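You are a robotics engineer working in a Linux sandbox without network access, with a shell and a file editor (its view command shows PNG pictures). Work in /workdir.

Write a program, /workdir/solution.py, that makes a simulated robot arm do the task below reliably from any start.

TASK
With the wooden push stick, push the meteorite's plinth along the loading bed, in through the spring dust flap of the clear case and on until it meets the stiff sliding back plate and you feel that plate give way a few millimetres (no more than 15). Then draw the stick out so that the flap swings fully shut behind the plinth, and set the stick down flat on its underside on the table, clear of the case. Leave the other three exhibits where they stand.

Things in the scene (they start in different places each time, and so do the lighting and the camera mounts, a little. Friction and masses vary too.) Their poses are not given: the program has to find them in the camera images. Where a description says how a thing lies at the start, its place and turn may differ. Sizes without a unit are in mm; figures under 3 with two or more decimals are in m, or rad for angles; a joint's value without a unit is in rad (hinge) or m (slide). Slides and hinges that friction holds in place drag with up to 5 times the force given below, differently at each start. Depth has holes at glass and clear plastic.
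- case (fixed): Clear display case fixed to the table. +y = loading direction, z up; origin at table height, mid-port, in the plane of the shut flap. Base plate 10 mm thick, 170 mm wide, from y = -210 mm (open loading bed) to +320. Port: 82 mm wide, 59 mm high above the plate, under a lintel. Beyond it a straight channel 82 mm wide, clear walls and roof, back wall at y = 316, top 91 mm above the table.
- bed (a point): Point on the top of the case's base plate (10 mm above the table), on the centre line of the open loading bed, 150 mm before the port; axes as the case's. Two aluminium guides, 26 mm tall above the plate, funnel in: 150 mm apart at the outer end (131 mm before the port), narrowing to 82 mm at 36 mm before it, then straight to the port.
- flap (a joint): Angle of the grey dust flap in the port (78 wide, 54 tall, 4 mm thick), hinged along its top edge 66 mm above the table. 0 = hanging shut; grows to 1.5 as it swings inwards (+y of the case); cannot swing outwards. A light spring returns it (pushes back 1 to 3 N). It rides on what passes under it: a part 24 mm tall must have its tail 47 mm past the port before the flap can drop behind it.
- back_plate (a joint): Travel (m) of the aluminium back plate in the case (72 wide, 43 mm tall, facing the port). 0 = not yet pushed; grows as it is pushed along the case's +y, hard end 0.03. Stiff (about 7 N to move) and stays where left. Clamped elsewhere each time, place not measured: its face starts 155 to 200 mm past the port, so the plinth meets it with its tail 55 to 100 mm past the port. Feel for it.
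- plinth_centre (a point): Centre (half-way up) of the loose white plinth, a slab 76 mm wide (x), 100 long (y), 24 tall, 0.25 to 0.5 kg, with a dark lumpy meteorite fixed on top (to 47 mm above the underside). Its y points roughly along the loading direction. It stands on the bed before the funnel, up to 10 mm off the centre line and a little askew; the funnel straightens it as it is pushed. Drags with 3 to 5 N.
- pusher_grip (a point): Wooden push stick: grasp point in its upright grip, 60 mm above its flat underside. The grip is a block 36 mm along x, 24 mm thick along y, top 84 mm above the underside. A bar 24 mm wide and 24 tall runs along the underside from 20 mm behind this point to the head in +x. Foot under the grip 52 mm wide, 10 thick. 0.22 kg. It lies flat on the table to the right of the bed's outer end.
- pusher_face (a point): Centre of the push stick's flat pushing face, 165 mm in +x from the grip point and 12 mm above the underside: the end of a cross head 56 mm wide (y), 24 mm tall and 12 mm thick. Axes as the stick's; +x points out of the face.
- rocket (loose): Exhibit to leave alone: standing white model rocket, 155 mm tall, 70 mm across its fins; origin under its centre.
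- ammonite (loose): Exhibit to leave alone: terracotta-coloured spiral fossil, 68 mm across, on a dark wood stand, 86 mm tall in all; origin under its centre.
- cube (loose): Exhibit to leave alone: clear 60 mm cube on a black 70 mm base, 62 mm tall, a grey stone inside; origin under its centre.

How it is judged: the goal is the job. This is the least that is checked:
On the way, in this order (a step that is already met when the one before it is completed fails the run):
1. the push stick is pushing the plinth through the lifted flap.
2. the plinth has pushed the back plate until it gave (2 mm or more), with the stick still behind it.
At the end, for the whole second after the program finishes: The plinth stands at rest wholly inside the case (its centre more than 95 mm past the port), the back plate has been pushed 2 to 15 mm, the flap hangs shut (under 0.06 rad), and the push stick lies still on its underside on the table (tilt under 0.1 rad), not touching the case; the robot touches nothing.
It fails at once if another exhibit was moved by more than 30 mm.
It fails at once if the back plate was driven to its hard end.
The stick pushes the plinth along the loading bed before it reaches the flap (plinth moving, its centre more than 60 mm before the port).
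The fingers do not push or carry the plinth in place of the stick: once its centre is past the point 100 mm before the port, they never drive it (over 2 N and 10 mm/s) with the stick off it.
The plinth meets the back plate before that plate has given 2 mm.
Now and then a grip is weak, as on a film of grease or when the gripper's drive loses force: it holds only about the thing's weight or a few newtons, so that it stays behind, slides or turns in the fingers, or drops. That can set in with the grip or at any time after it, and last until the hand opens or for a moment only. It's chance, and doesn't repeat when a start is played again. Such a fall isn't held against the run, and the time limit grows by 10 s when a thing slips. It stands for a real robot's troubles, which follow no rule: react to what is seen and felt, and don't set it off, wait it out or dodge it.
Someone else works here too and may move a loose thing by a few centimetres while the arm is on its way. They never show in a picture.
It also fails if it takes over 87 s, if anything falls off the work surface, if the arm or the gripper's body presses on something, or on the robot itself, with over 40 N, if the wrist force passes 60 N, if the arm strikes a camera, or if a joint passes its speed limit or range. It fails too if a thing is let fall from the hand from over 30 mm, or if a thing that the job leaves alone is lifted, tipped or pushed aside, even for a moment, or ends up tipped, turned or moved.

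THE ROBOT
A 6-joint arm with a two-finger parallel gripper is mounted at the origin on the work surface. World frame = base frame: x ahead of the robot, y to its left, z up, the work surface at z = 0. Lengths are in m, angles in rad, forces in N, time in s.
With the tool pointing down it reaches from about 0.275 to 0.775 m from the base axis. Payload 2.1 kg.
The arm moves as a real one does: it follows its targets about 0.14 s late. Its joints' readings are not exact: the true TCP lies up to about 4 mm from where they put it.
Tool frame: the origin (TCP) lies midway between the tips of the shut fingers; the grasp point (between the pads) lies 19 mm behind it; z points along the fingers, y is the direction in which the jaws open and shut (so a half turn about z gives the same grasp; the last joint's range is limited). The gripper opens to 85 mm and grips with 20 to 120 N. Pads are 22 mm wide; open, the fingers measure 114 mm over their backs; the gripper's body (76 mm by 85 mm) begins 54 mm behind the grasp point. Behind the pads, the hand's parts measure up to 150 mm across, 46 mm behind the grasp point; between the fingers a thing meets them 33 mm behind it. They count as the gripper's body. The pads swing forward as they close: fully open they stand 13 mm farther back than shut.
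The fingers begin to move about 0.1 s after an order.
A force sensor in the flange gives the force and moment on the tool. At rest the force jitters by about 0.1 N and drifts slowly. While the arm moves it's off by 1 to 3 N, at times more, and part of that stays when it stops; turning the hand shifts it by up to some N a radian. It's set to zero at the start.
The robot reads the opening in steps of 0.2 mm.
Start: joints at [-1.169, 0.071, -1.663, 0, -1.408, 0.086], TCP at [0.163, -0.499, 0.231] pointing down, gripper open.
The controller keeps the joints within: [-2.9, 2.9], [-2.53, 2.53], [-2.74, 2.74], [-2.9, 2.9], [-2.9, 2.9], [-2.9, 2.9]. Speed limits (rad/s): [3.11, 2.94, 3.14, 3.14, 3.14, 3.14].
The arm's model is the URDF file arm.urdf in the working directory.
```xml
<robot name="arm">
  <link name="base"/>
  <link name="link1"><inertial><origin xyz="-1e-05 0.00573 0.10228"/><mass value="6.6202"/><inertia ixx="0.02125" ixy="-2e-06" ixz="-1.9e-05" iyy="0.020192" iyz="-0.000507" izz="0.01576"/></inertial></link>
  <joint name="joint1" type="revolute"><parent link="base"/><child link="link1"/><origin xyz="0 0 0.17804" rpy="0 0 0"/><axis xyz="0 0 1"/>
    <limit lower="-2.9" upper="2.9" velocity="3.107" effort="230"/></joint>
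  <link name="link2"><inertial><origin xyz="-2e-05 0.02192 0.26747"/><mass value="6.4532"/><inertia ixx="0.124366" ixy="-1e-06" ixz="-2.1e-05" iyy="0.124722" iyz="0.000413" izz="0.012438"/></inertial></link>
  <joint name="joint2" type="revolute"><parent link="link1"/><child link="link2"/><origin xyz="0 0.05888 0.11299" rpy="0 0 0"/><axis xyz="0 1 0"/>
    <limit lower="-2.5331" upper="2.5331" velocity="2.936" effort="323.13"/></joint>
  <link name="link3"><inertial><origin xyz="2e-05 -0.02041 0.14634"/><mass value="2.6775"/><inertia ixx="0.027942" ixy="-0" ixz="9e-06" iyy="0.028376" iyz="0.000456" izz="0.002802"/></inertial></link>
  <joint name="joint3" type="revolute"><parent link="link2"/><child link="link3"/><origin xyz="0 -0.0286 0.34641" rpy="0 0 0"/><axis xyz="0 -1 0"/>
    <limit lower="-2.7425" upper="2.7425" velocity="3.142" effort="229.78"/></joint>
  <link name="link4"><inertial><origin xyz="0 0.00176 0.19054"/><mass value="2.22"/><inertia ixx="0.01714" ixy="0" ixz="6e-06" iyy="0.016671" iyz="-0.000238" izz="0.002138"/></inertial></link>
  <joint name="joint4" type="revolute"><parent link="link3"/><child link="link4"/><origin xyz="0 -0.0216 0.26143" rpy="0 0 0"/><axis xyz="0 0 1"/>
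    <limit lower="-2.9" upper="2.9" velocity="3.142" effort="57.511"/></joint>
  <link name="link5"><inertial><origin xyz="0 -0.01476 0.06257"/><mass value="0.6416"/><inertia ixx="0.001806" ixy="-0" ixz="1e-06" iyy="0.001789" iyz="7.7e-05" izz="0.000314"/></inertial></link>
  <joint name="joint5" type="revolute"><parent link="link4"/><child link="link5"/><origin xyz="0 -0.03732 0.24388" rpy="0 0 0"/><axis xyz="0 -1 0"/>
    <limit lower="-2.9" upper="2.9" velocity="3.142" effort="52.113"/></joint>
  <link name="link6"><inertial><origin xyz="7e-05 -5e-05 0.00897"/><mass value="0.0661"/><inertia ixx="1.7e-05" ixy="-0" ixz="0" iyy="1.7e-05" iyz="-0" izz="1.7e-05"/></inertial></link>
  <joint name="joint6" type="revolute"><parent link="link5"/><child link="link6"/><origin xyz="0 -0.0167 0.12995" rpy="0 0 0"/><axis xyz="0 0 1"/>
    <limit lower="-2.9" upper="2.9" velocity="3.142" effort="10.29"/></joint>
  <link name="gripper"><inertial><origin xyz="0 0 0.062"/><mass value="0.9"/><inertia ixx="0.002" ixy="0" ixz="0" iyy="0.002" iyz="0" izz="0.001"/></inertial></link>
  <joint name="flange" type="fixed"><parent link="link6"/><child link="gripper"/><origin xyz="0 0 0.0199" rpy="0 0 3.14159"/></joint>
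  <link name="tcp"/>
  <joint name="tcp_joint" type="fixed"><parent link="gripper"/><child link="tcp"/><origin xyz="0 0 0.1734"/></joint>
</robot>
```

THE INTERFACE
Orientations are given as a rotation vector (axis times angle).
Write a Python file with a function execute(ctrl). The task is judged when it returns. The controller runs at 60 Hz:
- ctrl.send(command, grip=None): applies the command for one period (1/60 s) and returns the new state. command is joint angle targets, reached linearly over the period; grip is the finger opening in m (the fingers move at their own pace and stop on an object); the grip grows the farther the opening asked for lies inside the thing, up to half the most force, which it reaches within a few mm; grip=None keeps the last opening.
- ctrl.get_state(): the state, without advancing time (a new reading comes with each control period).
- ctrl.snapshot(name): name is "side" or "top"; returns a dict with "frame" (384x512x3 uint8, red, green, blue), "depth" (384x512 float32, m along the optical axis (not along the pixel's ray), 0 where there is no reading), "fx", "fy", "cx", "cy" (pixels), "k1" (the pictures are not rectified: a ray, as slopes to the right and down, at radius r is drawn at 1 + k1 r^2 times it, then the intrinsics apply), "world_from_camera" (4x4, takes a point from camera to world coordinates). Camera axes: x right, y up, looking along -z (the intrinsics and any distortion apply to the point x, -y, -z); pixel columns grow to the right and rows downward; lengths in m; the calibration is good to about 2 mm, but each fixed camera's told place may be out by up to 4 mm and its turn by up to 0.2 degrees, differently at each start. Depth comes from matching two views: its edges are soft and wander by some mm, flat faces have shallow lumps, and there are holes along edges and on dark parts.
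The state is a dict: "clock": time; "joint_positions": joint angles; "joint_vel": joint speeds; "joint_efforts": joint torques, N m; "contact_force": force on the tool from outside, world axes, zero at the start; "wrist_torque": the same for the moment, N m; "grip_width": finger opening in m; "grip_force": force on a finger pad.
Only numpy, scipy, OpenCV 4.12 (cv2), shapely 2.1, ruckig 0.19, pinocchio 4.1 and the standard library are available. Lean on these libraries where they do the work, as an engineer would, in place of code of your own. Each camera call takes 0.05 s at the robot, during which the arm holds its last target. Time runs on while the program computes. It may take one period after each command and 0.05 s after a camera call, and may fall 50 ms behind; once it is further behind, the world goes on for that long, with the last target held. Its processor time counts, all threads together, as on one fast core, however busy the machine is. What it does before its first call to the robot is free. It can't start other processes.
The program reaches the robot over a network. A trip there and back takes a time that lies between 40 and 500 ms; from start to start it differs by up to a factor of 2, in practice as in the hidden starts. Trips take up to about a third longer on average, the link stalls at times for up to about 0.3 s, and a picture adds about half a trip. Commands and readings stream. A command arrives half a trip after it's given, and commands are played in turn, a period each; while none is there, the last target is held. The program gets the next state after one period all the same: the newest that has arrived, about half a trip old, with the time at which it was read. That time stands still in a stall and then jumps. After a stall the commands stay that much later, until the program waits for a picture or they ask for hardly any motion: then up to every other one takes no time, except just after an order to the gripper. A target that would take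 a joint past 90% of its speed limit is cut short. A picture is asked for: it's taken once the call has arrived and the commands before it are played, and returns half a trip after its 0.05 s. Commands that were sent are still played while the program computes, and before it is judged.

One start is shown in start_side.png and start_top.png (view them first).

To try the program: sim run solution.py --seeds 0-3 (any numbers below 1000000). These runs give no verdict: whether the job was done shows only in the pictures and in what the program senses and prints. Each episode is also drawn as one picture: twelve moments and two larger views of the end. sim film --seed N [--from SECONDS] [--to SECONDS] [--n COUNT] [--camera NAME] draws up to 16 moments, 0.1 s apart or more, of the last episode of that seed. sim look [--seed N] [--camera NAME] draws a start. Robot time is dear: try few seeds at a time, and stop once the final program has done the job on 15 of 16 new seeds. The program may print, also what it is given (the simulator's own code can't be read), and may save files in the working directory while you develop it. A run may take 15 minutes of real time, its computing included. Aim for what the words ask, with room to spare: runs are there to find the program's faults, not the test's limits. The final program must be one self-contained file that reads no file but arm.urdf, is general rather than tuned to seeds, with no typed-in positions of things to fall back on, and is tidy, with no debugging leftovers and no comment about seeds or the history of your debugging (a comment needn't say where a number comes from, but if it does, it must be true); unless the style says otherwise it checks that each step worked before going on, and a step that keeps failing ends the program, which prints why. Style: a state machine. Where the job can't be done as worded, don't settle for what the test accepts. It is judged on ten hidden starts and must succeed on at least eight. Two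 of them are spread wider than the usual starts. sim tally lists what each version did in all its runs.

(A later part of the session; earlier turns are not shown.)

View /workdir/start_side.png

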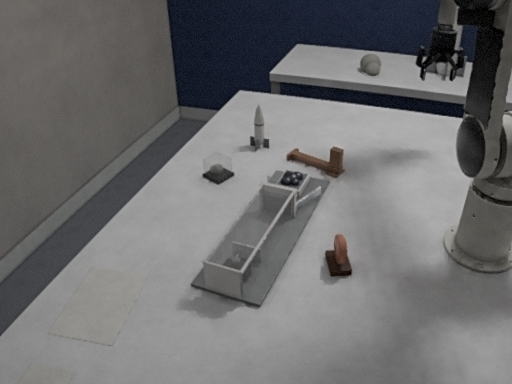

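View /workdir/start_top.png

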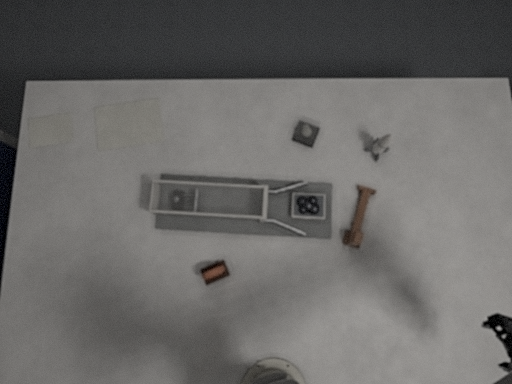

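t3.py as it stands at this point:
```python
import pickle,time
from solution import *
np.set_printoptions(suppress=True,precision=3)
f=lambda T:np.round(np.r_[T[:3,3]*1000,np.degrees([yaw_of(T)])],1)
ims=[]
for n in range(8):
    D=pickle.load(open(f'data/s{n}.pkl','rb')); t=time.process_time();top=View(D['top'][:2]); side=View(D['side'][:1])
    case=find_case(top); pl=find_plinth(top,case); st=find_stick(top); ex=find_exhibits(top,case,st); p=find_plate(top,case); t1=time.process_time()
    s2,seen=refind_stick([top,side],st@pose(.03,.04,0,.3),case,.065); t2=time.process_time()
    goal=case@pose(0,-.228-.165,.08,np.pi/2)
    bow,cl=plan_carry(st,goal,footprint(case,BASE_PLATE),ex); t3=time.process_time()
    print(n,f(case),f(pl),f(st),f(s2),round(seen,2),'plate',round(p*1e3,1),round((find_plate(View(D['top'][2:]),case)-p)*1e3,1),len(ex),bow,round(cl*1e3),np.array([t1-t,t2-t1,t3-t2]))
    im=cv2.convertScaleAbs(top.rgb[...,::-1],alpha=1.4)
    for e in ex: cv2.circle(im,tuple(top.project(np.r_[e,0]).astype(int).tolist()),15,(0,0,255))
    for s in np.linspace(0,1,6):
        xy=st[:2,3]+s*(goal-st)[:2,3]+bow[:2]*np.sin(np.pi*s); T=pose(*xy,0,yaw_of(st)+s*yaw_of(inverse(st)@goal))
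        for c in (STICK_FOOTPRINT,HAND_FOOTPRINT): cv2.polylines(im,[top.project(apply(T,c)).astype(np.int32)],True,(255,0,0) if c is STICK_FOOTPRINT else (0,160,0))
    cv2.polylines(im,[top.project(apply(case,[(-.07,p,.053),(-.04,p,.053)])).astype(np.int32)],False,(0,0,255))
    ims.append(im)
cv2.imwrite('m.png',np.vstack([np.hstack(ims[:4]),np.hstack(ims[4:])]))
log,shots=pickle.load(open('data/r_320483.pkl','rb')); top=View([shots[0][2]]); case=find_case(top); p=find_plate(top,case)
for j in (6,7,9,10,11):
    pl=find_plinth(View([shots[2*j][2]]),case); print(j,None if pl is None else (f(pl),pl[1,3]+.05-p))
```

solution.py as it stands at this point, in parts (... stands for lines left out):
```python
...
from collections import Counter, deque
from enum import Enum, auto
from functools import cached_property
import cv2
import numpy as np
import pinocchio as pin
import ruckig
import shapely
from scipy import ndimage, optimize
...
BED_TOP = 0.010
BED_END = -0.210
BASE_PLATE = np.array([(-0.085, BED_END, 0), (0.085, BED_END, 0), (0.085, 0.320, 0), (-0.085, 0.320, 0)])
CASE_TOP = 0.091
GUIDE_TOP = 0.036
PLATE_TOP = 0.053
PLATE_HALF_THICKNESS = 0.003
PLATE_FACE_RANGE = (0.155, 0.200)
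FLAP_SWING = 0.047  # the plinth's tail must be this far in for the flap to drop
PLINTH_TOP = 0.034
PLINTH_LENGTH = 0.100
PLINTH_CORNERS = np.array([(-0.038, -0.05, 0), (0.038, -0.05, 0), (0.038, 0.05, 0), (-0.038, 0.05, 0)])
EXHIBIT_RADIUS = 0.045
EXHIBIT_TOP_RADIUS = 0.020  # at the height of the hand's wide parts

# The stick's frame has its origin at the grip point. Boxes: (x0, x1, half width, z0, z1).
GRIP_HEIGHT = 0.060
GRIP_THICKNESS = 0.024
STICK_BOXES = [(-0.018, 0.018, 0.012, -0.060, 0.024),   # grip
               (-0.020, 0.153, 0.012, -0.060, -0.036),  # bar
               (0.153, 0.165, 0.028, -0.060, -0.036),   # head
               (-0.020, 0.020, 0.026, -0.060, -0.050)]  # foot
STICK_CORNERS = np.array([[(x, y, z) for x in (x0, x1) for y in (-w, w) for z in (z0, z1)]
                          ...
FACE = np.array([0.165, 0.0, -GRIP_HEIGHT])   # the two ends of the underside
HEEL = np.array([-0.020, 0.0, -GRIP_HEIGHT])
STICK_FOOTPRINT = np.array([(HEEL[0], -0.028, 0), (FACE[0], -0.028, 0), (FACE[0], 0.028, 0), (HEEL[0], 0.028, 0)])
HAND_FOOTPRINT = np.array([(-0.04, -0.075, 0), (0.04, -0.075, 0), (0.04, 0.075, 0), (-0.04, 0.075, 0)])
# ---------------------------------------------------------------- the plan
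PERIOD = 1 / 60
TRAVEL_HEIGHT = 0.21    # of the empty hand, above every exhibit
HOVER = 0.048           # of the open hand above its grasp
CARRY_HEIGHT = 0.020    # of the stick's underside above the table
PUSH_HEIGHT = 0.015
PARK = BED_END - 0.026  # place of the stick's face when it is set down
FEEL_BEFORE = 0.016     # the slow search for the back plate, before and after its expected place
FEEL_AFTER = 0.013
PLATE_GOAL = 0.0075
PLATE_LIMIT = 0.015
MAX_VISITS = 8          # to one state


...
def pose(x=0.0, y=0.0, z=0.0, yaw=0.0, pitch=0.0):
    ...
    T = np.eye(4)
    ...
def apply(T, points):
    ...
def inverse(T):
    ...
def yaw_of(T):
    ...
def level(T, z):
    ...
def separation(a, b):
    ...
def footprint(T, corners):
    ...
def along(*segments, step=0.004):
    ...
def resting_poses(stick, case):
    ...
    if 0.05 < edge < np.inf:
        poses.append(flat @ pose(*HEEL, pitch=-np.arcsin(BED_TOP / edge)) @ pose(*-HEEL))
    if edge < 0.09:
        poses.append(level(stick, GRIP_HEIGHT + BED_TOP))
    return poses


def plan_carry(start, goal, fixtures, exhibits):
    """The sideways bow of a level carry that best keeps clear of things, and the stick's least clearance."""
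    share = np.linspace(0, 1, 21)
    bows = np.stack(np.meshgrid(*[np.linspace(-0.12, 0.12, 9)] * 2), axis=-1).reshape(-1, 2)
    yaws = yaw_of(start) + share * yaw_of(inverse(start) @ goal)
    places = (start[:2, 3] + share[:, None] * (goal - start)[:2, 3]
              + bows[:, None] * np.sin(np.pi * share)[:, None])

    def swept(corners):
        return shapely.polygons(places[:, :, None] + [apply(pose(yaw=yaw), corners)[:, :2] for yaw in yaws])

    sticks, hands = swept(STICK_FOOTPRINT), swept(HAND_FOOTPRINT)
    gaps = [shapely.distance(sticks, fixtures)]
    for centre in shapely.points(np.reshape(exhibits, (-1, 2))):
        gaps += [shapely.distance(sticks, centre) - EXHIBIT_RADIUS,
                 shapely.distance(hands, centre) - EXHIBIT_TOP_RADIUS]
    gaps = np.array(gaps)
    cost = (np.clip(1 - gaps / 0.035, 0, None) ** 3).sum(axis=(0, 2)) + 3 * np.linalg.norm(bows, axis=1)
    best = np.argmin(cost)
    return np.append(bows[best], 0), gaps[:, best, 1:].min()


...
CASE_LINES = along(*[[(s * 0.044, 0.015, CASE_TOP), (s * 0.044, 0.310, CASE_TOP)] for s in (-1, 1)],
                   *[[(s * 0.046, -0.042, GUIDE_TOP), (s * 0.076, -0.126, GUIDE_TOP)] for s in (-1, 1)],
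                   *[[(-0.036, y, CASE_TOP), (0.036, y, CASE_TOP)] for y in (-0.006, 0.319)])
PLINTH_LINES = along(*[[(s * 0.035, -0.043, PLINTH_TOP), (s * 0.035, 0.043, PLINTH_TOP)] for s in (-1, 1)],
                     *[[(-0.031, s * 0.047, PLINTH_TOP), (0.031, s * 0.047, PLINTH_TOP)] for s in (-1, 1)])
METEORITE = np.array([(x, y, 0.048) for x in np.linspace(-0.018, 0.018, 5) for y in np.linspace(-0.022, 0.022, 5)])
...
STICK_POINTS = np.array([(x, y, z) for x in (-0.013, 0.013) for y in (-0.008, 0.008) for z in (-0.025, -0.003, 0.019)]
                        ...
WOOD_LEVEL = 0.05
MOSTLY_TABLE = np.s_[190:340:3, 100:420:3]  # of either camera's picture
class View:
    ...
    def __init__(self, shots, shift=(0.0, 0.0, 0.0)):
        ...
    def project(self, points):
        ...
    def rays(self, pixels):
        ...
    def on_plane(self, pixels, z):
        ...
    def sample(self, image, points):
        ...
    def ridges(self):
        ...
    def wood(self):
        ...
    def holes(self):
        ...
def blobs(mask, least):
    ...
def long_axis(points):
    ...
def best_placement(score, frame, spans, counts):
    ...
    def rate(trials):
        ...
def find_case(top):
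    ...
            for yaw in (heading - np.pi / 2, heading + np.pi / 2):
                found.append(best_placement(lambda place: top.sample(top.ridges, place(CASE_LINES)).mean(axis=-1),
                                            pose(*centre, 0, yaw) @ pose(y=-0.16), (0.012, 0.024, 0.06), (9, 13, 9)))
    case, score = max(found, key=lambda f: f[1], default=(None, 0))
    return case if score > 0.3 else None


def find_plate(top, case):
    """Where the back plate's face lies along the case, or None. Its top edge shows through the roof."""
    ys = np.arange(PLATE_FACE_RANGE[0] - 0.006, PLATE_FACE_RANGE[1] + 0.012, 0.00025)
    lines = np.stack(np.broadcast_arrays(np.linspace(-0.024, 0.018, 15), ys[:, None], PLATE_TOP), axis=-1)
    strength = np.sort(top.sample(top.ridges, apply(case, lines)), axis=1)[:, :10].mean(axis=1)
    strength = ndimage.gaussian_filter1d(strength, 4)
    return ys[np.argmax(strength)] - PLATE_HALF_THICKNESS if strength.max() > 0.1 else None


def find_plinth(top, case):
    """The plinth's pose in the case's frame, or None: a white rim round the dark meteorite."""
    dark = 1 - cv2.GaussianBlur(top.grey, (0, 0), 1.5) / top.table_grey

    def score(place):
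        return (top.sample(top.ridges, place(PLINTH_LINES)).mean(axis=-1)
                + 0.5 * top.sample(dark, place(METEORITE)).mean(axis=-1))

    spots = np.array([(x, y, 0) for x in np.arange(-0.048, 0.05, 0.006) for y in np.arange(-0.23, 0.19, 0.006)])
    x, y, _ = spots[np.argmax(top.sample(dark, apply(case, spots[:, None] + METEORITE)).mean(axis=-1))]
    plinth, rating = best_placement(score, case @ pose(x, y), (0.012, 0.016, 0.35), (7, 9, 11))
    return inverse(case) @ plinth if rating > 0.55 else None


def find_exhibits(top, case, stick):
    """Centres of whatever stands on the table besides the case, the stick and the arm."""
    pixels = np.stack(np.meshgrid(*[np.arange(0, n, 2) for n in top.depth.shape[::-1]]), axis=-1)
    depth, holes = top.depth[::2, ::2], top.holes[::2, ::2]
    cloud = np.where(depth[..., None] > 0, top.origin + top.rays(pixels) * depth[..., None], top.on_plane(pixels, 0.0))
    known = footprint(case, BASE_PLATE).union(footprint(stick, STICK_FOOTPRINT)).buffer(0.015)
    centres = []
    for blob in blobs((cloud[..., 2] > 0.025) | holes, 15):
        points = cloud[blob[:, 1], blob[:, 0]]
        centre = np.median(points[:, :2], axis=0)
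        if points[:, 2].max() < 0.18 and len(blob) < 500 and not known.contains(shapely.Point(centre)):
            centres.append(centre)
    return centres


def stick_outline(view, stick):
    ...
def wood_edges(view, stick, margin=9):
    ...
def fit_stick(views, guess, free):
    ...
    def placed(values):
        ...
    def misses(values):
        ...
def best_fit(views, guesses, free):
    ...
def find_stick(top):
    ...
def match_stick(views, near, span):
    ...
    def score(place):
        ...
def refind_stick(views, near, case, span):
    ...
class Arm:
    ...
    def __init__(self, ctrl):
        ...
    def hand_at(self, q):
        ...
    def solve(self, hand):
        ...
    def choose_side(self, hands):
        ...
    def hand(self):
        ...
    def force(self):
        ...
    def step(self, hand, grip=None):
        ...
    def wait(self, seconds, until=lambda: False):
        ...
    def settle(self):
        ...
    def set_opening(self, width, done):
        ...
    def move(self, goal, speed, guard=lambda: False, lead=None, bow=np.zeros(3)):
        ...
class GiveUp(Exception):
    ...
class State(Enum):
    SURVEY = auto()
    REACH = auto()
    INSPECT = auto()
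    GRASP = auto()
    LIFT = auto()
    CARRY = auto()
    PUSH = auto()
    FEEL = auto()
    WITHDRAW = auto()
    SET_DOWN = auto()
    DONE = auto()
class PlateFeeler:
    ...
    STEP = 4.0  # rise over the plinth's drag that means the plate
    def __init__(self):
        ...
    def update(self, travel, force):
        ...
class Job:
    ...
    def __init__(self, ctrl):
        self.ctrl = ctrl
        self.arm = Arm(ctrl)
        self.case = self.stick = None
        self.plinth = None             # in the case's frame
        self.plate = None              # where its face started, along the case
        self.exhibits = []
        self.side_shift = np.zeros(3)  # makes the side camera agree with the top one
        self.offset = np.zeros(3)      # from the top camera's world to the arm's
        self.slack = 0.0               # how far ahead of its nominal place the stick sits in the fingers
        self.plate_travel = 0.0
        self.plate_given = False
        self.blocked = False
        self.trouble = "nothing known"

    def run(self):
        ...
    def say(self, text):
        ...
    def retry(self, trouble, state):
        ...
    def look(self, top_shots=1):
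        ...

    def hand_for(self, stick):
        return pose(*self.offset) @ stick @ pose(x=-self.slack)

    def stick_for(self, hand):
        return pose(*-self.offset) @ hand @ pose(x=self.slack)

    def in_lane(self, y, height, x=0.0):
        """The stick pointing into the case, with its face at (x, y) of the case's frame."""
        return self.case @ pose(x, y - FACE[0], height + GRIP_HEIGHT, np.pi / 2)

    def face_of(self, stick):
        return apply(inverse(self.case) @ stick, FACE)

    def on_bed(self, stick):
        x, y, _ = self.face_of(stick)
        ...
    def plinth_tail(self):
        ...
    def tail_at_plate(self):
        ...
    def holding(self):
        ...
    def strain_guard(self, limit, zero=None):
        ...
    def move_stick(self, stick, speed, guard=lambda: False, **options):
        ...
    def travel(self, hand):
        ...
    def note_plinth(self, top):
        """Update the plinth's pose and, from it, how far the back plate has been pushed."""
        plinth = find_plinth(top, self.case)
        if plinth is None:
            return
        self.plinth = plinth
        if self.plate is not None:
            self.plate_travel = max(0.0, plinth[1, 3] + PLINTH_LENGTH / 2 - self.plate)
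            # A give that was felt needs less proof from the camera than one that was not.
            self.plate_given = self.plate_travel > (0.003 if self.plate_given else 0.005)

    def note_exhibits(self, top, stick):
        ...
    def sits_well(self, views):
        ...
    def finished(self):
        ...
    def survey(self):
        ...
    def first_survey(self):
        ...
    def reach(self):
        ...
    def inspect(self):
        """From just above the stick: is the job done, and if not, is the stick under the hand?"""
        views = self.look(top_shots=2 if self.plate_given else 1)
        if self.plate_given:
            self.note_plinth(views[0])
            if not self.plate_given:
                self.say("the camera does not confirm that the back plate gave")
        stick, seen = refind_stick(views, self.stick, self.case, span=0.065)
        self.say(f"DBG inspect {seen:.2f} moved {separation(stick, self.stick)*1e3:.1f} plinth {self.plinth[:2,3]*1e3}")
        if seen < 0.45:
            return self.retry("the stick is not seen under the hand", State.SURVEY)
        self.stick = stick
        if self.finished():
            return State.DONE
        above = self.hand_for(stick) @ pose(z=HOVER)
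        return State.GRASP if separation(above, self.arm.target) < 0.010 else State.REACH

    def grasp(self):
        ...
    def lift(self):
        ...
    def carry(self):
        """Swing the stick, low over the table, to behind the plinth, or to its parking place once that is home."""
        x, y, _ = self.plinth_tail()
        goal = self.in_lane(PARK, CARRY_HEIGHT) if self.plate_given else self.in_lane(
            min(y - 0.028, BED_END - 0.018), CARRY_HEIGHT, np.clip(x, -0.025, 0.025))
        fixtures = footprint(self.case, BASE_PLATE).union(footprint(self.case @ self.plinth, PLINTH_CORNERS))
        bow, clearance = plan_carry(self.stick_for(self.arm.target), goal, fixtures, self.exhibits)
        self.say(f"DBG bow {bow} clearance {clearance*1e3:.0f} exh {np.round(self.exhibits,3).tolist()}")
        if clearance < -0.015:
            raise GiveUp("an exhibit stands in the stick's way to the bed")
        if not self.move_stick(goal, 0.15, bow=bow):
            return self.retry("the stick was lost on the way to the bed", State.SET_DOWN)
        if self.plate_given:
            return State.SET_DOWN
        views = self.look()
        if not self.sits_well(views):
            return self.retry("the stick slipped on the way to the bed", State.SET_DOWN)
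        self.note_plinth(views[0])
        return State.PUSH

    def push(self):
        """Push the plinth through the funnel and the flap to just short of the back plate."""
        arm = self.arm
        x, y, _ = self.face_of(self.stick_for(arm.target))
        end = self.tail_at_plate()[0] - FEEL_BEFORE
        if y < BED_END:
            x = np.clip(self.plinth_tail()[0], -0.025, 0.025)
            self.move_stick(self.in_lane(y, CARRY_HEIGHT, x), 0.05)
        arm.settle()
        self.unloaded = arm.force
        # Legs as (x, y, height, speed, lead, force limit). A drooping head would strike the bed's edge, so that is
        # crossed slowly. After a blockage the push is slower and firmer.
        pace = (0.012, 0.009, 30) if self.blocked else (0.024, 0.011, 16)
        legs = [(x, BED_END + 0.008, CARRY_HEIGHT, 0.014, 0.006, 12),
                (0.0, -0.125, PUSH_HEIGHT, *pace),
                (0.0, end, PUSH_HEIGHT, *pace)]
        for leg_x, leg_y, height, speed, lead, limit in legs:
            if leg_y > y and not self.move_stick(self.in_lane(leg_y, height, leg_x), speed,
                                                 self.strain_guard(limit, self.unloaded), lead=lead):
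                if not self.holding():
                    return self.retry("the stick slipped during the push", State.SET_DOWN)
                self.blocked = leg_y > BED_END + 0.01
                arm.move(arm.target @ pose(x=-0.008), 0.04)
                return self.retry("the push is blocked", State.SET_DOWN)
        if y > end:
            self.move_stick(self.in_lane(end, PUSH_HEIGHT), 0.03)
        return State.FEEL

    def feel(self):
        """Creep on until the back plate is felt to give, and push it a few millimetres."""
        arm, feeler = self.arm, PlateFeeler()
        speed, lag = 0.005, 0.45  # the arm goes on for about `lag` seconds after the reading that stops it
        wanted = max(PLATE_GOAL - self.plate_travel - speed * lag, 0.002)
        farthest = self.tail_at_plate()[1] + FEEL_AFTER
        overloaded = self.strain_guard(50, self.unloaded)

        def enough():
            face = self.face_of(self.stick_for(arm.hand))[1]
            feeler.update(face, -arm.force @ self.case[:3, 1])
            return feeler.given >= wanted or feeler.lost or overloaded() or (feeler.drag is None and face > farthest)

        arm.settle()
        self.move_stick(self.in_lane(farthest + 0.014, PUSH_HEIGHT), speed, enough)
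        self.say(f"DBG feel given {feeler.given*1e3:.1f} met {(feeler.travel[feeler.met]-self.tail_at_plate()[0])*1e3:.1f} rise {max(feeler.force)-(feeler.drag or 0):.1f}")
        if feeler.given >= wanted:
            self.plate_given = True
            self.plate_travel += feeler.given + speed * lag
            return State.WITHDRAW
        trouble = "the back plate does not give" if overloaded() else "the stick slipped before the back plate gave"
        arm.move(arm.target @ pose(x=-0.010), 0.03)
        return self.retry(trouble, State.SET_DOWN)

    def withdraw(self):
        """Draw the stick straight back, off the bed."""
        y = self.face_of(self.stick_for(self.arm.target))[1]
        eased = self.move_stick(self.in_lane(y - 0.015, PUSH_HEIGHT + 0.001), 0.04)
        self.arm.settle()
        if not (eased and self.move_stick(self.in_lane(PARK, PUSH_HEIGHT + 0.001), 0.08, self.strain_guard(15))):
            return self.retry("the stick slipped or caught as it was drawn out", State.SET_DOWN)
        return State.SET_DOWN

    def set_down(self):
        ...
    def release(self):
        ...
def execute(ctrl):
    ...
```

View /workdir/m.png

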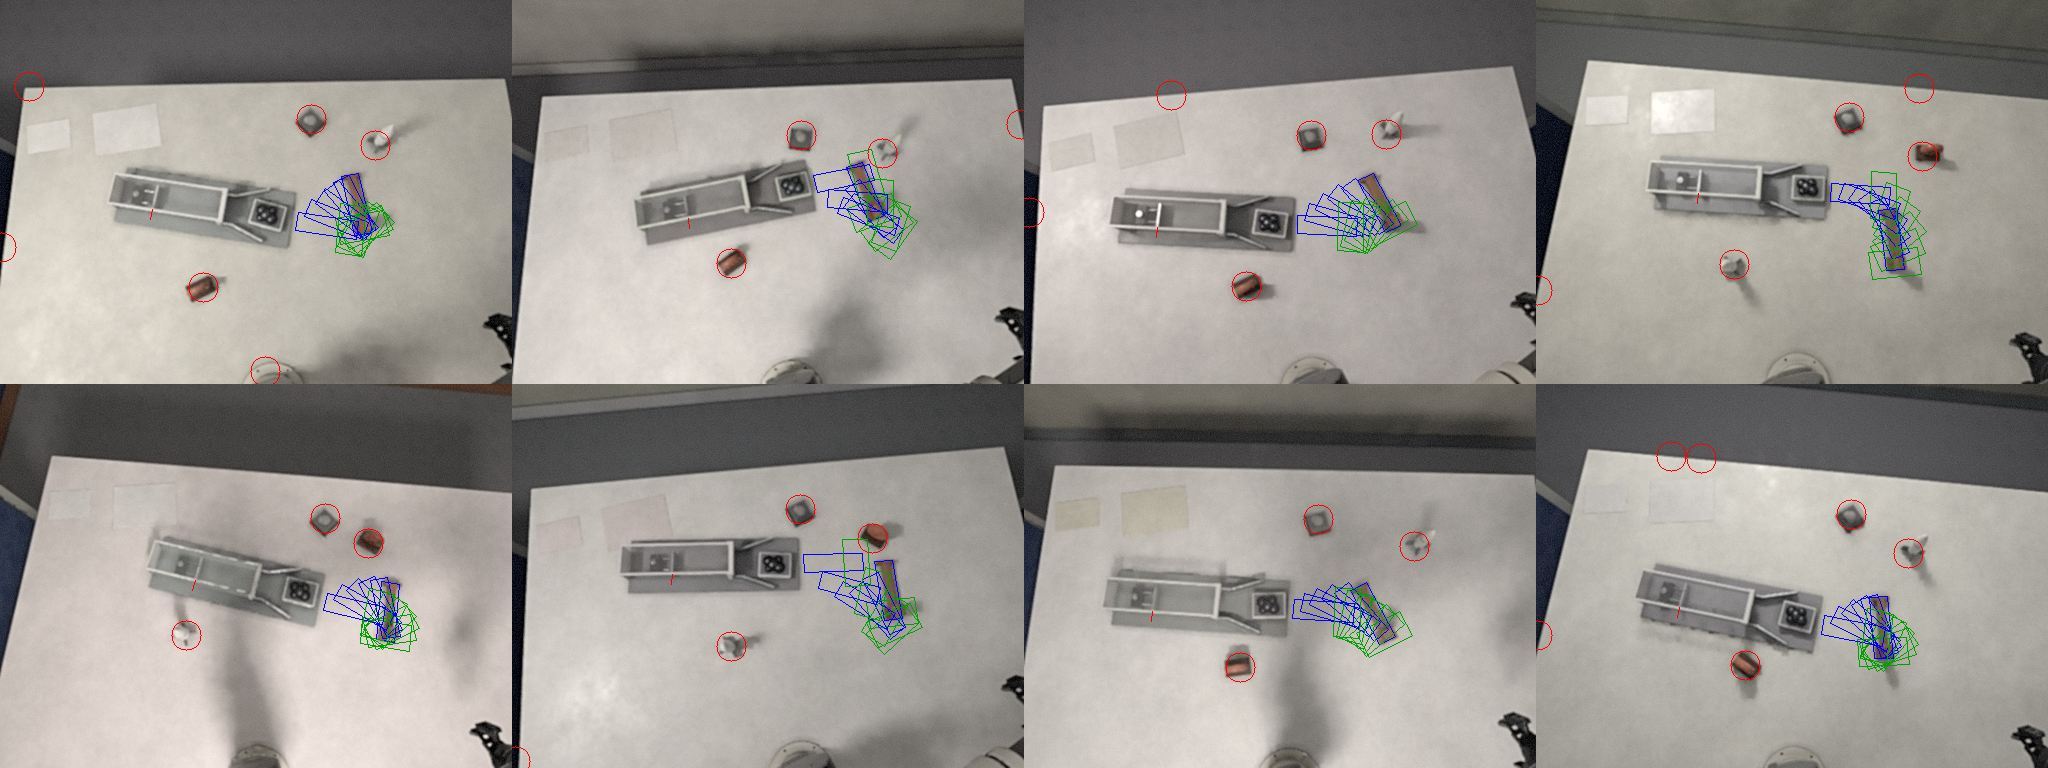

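```bash
cd /workdir; python3 - <<'E'
s=open('solution.py').read()
def rep(a,b):
    global s
    assert s.count(a)==1,(s.count(a),a); s=s.replace(a,b)
a=s.index("def find_plate("); b=s.index("def find_plinth(")
s=s[:a]+'''def find_crossbar(top, case, first, last, height):
    """Where between `first` and `last` a bright line crosses the channel at this height, or None."""
    ys = np.arange(first, last, 0.00025)
    lines = np.stack(np.broadcast_arrays(np.linspace(-0.024, 0.018, 15), ys[:, None], height), axis=-1)
    strength = np.sort(top.sample(top.ridges, apply(case, lines)), axis=1)[:, :10].mean(axis=1)
    strength = ndimage.gaussian_filter1d(strength, 4)
    print("DBG bar", round(strength.max(), 2), ys[np.argmax(strength)])
    return ys[np.argmax(strength)] if strength.max() > 0.1 else None


def find_plate(top, case):
    """Where the back plate's face starts along the case, or None. Its top edge shows through the roof."""
    edge = find_crossbar(top, case, PLATE_FACE_RANGE[0] - 0.006, PLATE_FACE_RANGE[1] + 0.012, PLATE_TOP)
    return None if edge is None else edge - PLATE_HALF_THICKNESS


def find_plate_travel(top, case, plate):
    """How far the plinth has pushed the plate from `plate`, going by the rim of the plinth's tail, or None."""
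    touching = plate - PLINTH_LENGTH + PLINTH_RIM
    rim = find_crossbar(top, case, touching - 0.018, touching + 0.024, PLINTH_TOP)
    print("DBG by plate", find_crossbar(top, case, plate - 0.003, plate + 0.03, PLATE_TOP), plate + .003, None if rim is None else rim - touching)
    return None if rim is None else max(rim - touching, 0.0)


'''+s[b:]
rep("PLINTH_LENGTH = 0.100\n","PLINTH_LENGTH = 0.100\nPLINTH_RIM = 0.003  # from its edge to the middle of its white rim\n")
rep("FLAP_SWING = 0.047  # the plinth's tail must be this far in for the flap to drop\n","")
rep("np.arange(-0.23, 0.19, 0.006)","np.arange(-0.23, -0.07, 0.006)")
rep('''"""The plinth's pose in the case's frame, or None: a white''','''"""The plinth's pose on the bed, in the case's frame, or None: a white''')
rep('''        plinth = find_plinth(top, self.case)
        if plinth is None:
            return
        self.plinth = plinth
        if self.plate is not None:
            self.plate_travel = max(0.0, plinth[1, 3] + PLINTH_LENGTH / 2 - self.plate)
            # A give that was felt needs less proof from the camera than one that was not.
            self.plate_given = self.plate_travel > (0.003 if self.plate_given else 0.005)
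''','''        if self.plinth[1, 3] < 0:
            plinth = find_plinth(top, self.case)
            self.plinth = self.plinth if plinth is None else plinth
            return
        travel = None if self.plate is None else find_plate_travel(top, self.case, self.plate)
        if travel is not None:
            self.plate_travel = travel
            # A give that was felt needs less proof from the camera than one that was not.
            self.plate_given = travel > (0.003 if self.plate_given else 0.005)
''')
rep('''"""Update the plinth's pose and, from it, how far the back plate has been pushed."""''','''"""Update the plinth's pose on the bed or, once it is inside, how far it has pushed the back plate."""''')
rep('''        arm, feeler = self.arm, PlateFeeler()
''','''        arm, feeler = self.arm, PlateFeeler()
        self.plinth = pose(y=self.tail_at_plate()[0] + PLINTH_LENGTH / 2)
''')
# clearance + slant
rep('''def plan_carry(''','''def exhibit_gaps(sticks, hands, exhibits):
    """Clearances of the stick's and the hand's footprints from each exhibit."""
    return [shapely.distance(shapes, shapely.Point(centre)) - radius for centre in exhibits
            for shapes, radius in ((sticks, EXHIBIT_RADIUS), (hands, EXHIBIT_TOP_RADIUS))]


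def plan_carry(''')
rep('''    sticks, hands = swept(STICK_FOOTPRINT), swept(HAND_FOOTPRINT)
    gaps = [shapely.distance(sticks, fixtures)]
    for centre in shapely.points(np.reshape(exhibits, (-1, 2))):
        gaps += [shapely.distance(sticks, centre) - EXHIBIT_RADIUS,
                 shapely.distance(hands, centre) - EXHIBIT_TOP_RADIUS]
    gaps = np.array(gaps)
''','''    sticks, hands = swept(STICK_FOOTPRINT), swept(HAND_FOOTPRINT)
    gaps = np.array([shapely.distance(sticks, fixtures)] + exhibit_gaps(sticks, hands, exhibits))
''')
rep('''    def in_lane(self, y, height, x=0.0):
        """The stick pointing into the case, with its face at (x, y) of the case's frame."""
        return self.case @ pose(x, y - FACE[0], height + GRIP_HEIGHT, np.pi / 2)
''','''    def in_lane(self, y, height, x=0.0, slant=0.0):
        """The stick pointing into the case, but for `slant`, with its face at (x, y) of the case's frame."""
        return self.case @ pose(x, y, height, np.pi / 2 + slant) @ pose(*-FACE)

    def off_bed(self, y, height, x=0.0):
        """As in_lane, slanted as little as keeps the grip and the hand clear of the exhibits. Also the slant."""
        def placed(slant):
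            return self.in_lane(y - 0.028 * abs(slant), height, x, slant)

        def room(slant):
            stick = placed(slant)
            return min(exhibit_gaps(footprint(stick, STICK_FOOTPRINT), footprint(stick, HAND_FOOTPRINT),
                                    self.exhibits) + [0.008])

        slant = max((0.0, -0.1, 0.1, -0.2, 0.2, -0.3, 0.3), key=room)
        return placed(slant), slant
''')
rep('''        goal = self.in_lane(PARK, CARRY_HEIGHT) if self.plate_given else self.in_lane(
            min(y - 0.028, BED_END - 0.018), CARRY_HEIGHT, np.clip(x, -0.025, 0.025))
''','''        if self.plate_given:
            goal, self.slant = self.off_bed(PARK, CARRY_HEIGHT)
        else:
            goal, self.slant = self.off_bed(min(y - 0.028, BED_END - 0.018), CARRY_HEIGHT, np.clip(x, -0.025, 0.025))
''')
rep("self.move_stick(self.in_lane(y, CARRY_HEIGHT, x), 0.05)","self.move_stick(self.in_lane(y, CARRY_HEIGHT, x, self.slant), 0.05)")
rep('''        # Legs as (x, y, height, speed, lead, force limit). A drooping head would strike the bed's edge, so that is
        # crossed slowly. After a blockage the push is slower and firmer.''','''        # Legs as (x, y, height, slant, speed, lead, force limit). A drooping head would strike the bed's edge,
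        # so that is crossed slowly. After a blockage the push is slower and firmer.''')
rep('''        legs = [(x, BED_END + 0.008, CARRY_HEIGHT, 0.014, 0.006, 12),
                (0.0, -0.125, PUSH_HEIGHT, *pace),
                (0.0, end, PUSH_HEIGHT, *pace)]
        for leg_x, leg_y, height, speed, lead, limit in legs:
            if leg_y > y and not self.move_stick(self.in_lane(leg_y, height, leg_x), speed,''','''        legs = [(x, BED_END + 0.008, CARRY_HEIGHT, self.slant, 0.014, 0.006, 12),
                (0.0, STRAIGHT, PUSH_HEIGHT, 0.0, *pace),
                (0.0, end, PUSH_HEIGHT, 0.0, *pace)]
        for leg_x, leg_y, height, slant, speed, lead, limit in legs:
            if leg_y > y and not self.move_stick(self.in_lane(leg_y, height, leg_x, slant), speed,''')
rep("FEEL_BEFORE = 0.016 ","STRAIGHT = -0.130       # from here inwards the stick keeps to the centre line\nFEEL_BEFORE = 0.016 ")
rep('''        eased = self.move_stick(self.in_lane(y - 0.015, PUSH_HEIGHT + 0.001), 0.04)
        self.arm.settle()
        if not (eased and self.move_stick(self.in_lane(PARK, PUSH_HEIGHT + 0.001), 0.08, self.strain_guard(15))):
            return self.retry("the stick slipped or caught as it was drawn out", State.SET_DOWN)
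''','''        legs = [(self.in_lane(y - 0.015, PUSH_HEIGHT), 0.04, np.inf)]  # takes the load off
        if y - 0.015 > STRAIGHT:
            legs.append((self.in_lane(STRAIGHT, PUSH_HEIGHT), 0.08, 15))
        legs.append((self.off_bed(PARK, PUSH_HEIGHT)[0], 0.08, 15))
        for stick, speed, limit in legs:
            if not self.move_stick(stick, speed, self.strain_guard(limit)):
                return self.retry("the stick slipped or caught as it was drawn out", State.SET_DOWN)
            self.arm.settle()
''')
rep("        self.plate_travel = 0.0\n","        self.slant = 0.0               # of the stick as it enters the bed\n        self.unloaded = None           # the force reading before the push\n        self.plate_travel = 0.0\n")
rep("if points[:, 2].max() < 0.18 and len(blob) < 500 and not known.contains(shapely.Point(centre)):","if points[:, 2].max() < 0.18 and len(blob) < 500 and 0.03 < known.distance(shapely.Point(centre)) < 0.35:")
rep("footprint(stick, STICK_FOOTPRINT)).buffer(0.015)","footprint(stick, STICK_FOOTPRINT))")
rep("0.03 < known.distance","0.015 < known.distance")
open('solution.py','w').write(s)
E
cat > t4.py <<'E'
import pickle
from solution import *
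log,shots=pickle.load(open('data/r_320483.pkl','rb')); top=View([shots[0][2]]); case=find_case(top); p=find_plate(top,case)
for j in (0,7,10,11): print(j,find_plate_travel(View([shots[2*j][2]]),case,p))
E
python3 t4.py; cat solution.py rec.py > dev.py; sim run dev.py --seeds 1-4
```

```text
DBG bar 0.69 0.19900000000000004
DBG bar -0.05 0.12275000000000007
DBG bar 0.69 0.19900000000000004
DBG by plate 0.19900000000000004 0.19900000000000004 None
0 None
DBG bar -0.2 0.08100000000000003
DBG bar 0.69 0.19900000000000004
DBG by plate 0.19900000000000004 0.19900000000000004 None
7 None
DBG bar 0.65 0.10800000000000005
DBG bar 0.72 0.20825000000000005
DBG by plate 0.20825000000000005 0.19900000000000004 0.009000000000000022
10 0.009000000000000022
DBG bar 0.65 0.10800000000000005
DBG bar 0.71 0.20850000000000005
DBG by plate 0.20850000000000005 0.19900000000000004 0.009000000000000022
11 0.009000000000000022
seed 1: ran (43.63 s, 0.13 s of it while the program computed)
  peaks (forces smoothed over 0.04 s; joint_speed as a share of its limit): {'wrist_N': 15.83, 'joint_speed': 0.25}
  printed:
      0.0 s  SURVEY
    DBG bar 0.39 0.17725000000000002
      0.2 s  DBG plate 0.17425000000000002 exh [[0.769, -0.065], [0.696, -0.328], [0.373, 0.163]]
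      0.2 s  REACH
      3.6 s  INSPECT
      3.9 s  DBG inspect 0.68 moved 1.9 plinth [ 7.08695122e-02 -1.53133604e+02]
      3.9 s  GRASP
      5.8 s  DBG down 0.56 moved 2.3
      7.0 s  LIFT
      7.8 s  DBG hold seen 0.56 ahead -0.8 aside 2.1 sunk 3.0 droop -0.6
      7.8 s  CARRY
      7.8 s  DBG bow [-0.12 -0.03  0.  ] clearance 3 exh [[0.769, -0.065], [0.697, -0.326], [0.37, 0.167]]
     11.4 s  DBG hold seen 0.55 ahead 3.0 aside 1.1 sunk 0.5 droop -2.4
     11.4 s  PUSH
     25.3 s  FEEL
     30.8 s  DBG feel given 5.3 met -0.3 rise 12.8
     30.8 s  WITHDRAW
     36.8 s  SET_DOWN
     40.4 s  INSPECT
    DBG bar 0.6 0.08375000000000003
    DBG bar 0.2 0.18400000000000002
    DBG by plate 0.18400000000000002 0.17725000000000002 0.00650000000000002
     40.7 s  DBG inspect 0.74 moved 15.4 plinth [  0.   124.25]
     42.2 s  done: plinth in the case, back plate pushed 6.5 mm, stick on the table
    rec 304561
seed 2: ran (15.67 s, 0.19 s of it while the program computed)
  peaks (forces smoothed over 0.04 s; joint_speed as a share of its limit): {'wrist_N': 20.8, 'joint_speed': 0.3}; upsets: ['pusher was moved 19 mm at 2.7 s']
  printed:
      0.0 s  SURVEY
    DBG bar 0.97 0.19075000000000003
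      0.2 s  DBG plate 0.18775000000000003 exh [[0.748, -0.331], [0.768, -0.083], [0.312, 0.163], [0.361, 0.802]]
      0.2 s  REACH
      3.6 s  INSPECT
      3.8 s  DBG inspect 0.74 moved 19.0 plinth [  -5.00388218 -143.20024967]
      3.8 s  REACH
      4.8 s  INSPECT
      5.1 s  DBG inspect 0.78 moved 1.0 plinth [  -5.00388218 -143.20024967]
      5.1 s  GRASP
      7.1 s  DBG down 0.67 moved 0.6
      8.4 s  LIFT
      9.1 s  DBG hold seen 0.66 ahead -0.3 aside -0.1 sunk 1.0 droop 1.3
      9.1 s  CARRY
      9.1 s  DBG bow [0.12 0.03 0.  ] clearance -24 exh [[0.959, -0.165], [0.751, -0.328], [0.768, -0.083], [0.458, -0.255], [0.31, 0.165], [0.361, 0.802]]
      9.1 s  giving up: an exhibit stands in the stick's way to the bed
    rec 314075
seed 3: ran (46.03 s, 0.07 s of it while the program computed)
  peaks (forces smoothed over 0.04 s; joint_speed as a share of its limit): {'wrist_N': 17.01, 'joint_speed': 0.3}; upsets: ['pusher was moved 25 mm at 2.2 s']
  printed:
      0.0 s  SURVEY
    DBG bar 0.88 0.17775000000000002
      0.2 s  DBG plate 0.17475000000000002 exh [[0.829, -0.099], [0.716, -0.344], [0.326, 0.214]]
      0.2 s  REACH
      3.6 s  INSPECT
      3.9 s  DBG inspect 0.83 moved 25.3 plinth [   4.65680884 -152.14732018]
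      3.9 s  REACH
      5.0 s  INSPECT
      5.2 s  DBG inspect 0.58 moved 1.0 plinth [   4.65680884 -152.14732018]
      5.2 s  GRASP
      7.4 s  DBG down 0.52 moved 1.4
      8.8 s  LIFT
      9.6 s  DBG hold seen 0.52 ahead -0.3 aside 0.9 sunk 0.6 droop -0.6
      9.6 s  CARRY
      9.6 s  DBG bow [ 0.   -0.03  0.  ] clearance 20 exh [[0.828, -0.099], [0.718, -0.344], [0.325, 0.215]]
     12.7 s  DBG hold seen 0.58 ahead -2.1 aside 3.6 sunk -3.9 droop 2.6
     12.7 s  PUSH
     27.3 s  FEEL
     32.7 s  DBG feel given 5.3 met -0.3 rise 9.7
     32.7 s  WITHDRAW
     38.6 s  SET_DOWN
     42.6 s  INSPECT
    DBG bar 0.58 0.08400000000000003
    DBG bar 0.88 0.18475000000000003
    DBG by plate 0.18475000000000003 0.17775000000000002 0.006250000000000019
     42.8 s  DBG inspect 0.62 moved 18.5 plinth [  0.   124.75]
     44.6 s  done: plinth in the case, back plate pushed 6.3 mm, stick on the table
    rec 328389
seed 4: ran (45.15 s, 0.45 s of it while the program computed)
  peaks (forces smoothed over 0.04 s; joint_speed as a share of its limit): {'wrist_N': 20.85, 'joint_speed': 0.24}
  printed:
      0.0 s  SURVEY
    DBG bar 0.49 0.17575000000000002
      0.2 s  DBG plate 0.17275000000000001 exh [[0.802, -0.152], [0.729, -0.291], [0.384, 0.25]]
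      0.2 s  REACH
      3.7 s  INSPECT
      4.0 s  DBG inspect 0.67 moved 1.1 plinth [   7.62644482 -141.61344118]
      4.0 s  GRASP
      6.3 s  DBG down 0.60 moved 2.8
      7.7 s  LIFT
      8.5 s  DBG hold seen 0.55 ahead 0.2 aside 1.7 sunk 6.3 droop 2.5
      8.5 s  CARRY
      8.5 s  DBG bow [ 0.   -0.03  0.  ] clearance 18 exh [[0.802, -0.152], [0.73, -0.293], [0.384, 0.249]]
     11.7 s  DBG hold seen 0.67 ahead -0.0 aside -0.1 sunk 6.6 droop -0.9
     11.7 s  PUSH
     25.7 s  FEEL
     30.9 s  DBG feel given 5.3 met -1.6 rise 13.0
     30.9 s  WITHDRAW
     37.0 s  SET_DOWN
     41.5 s  INSPECT
    DBG bar 0.44 0.08225000000000003
    DBG bar 0.52 0.18250000000000002
    DBG by plate 0.18250000000000002 0.17575000000000002 0.00650000000000002
     41.8 s  DBG inspect 0.70 moved 15.4 plinth [  0.   122.75]
     43.7 s  done: plinth in the case, back plate pushed 6.5 mm, stick on the table
    rec 306699
seed 1 drawn, picture: /workdir/pics/film_14_1.png
seed 2 drawn, picture: /workdir/pics/film_14_2.png
seed 3 drawn, picture: /workdir/pics/film_14_3.png
seed 4 drawn, picture: /workdir/pics/film_14_4.png
4 run
```

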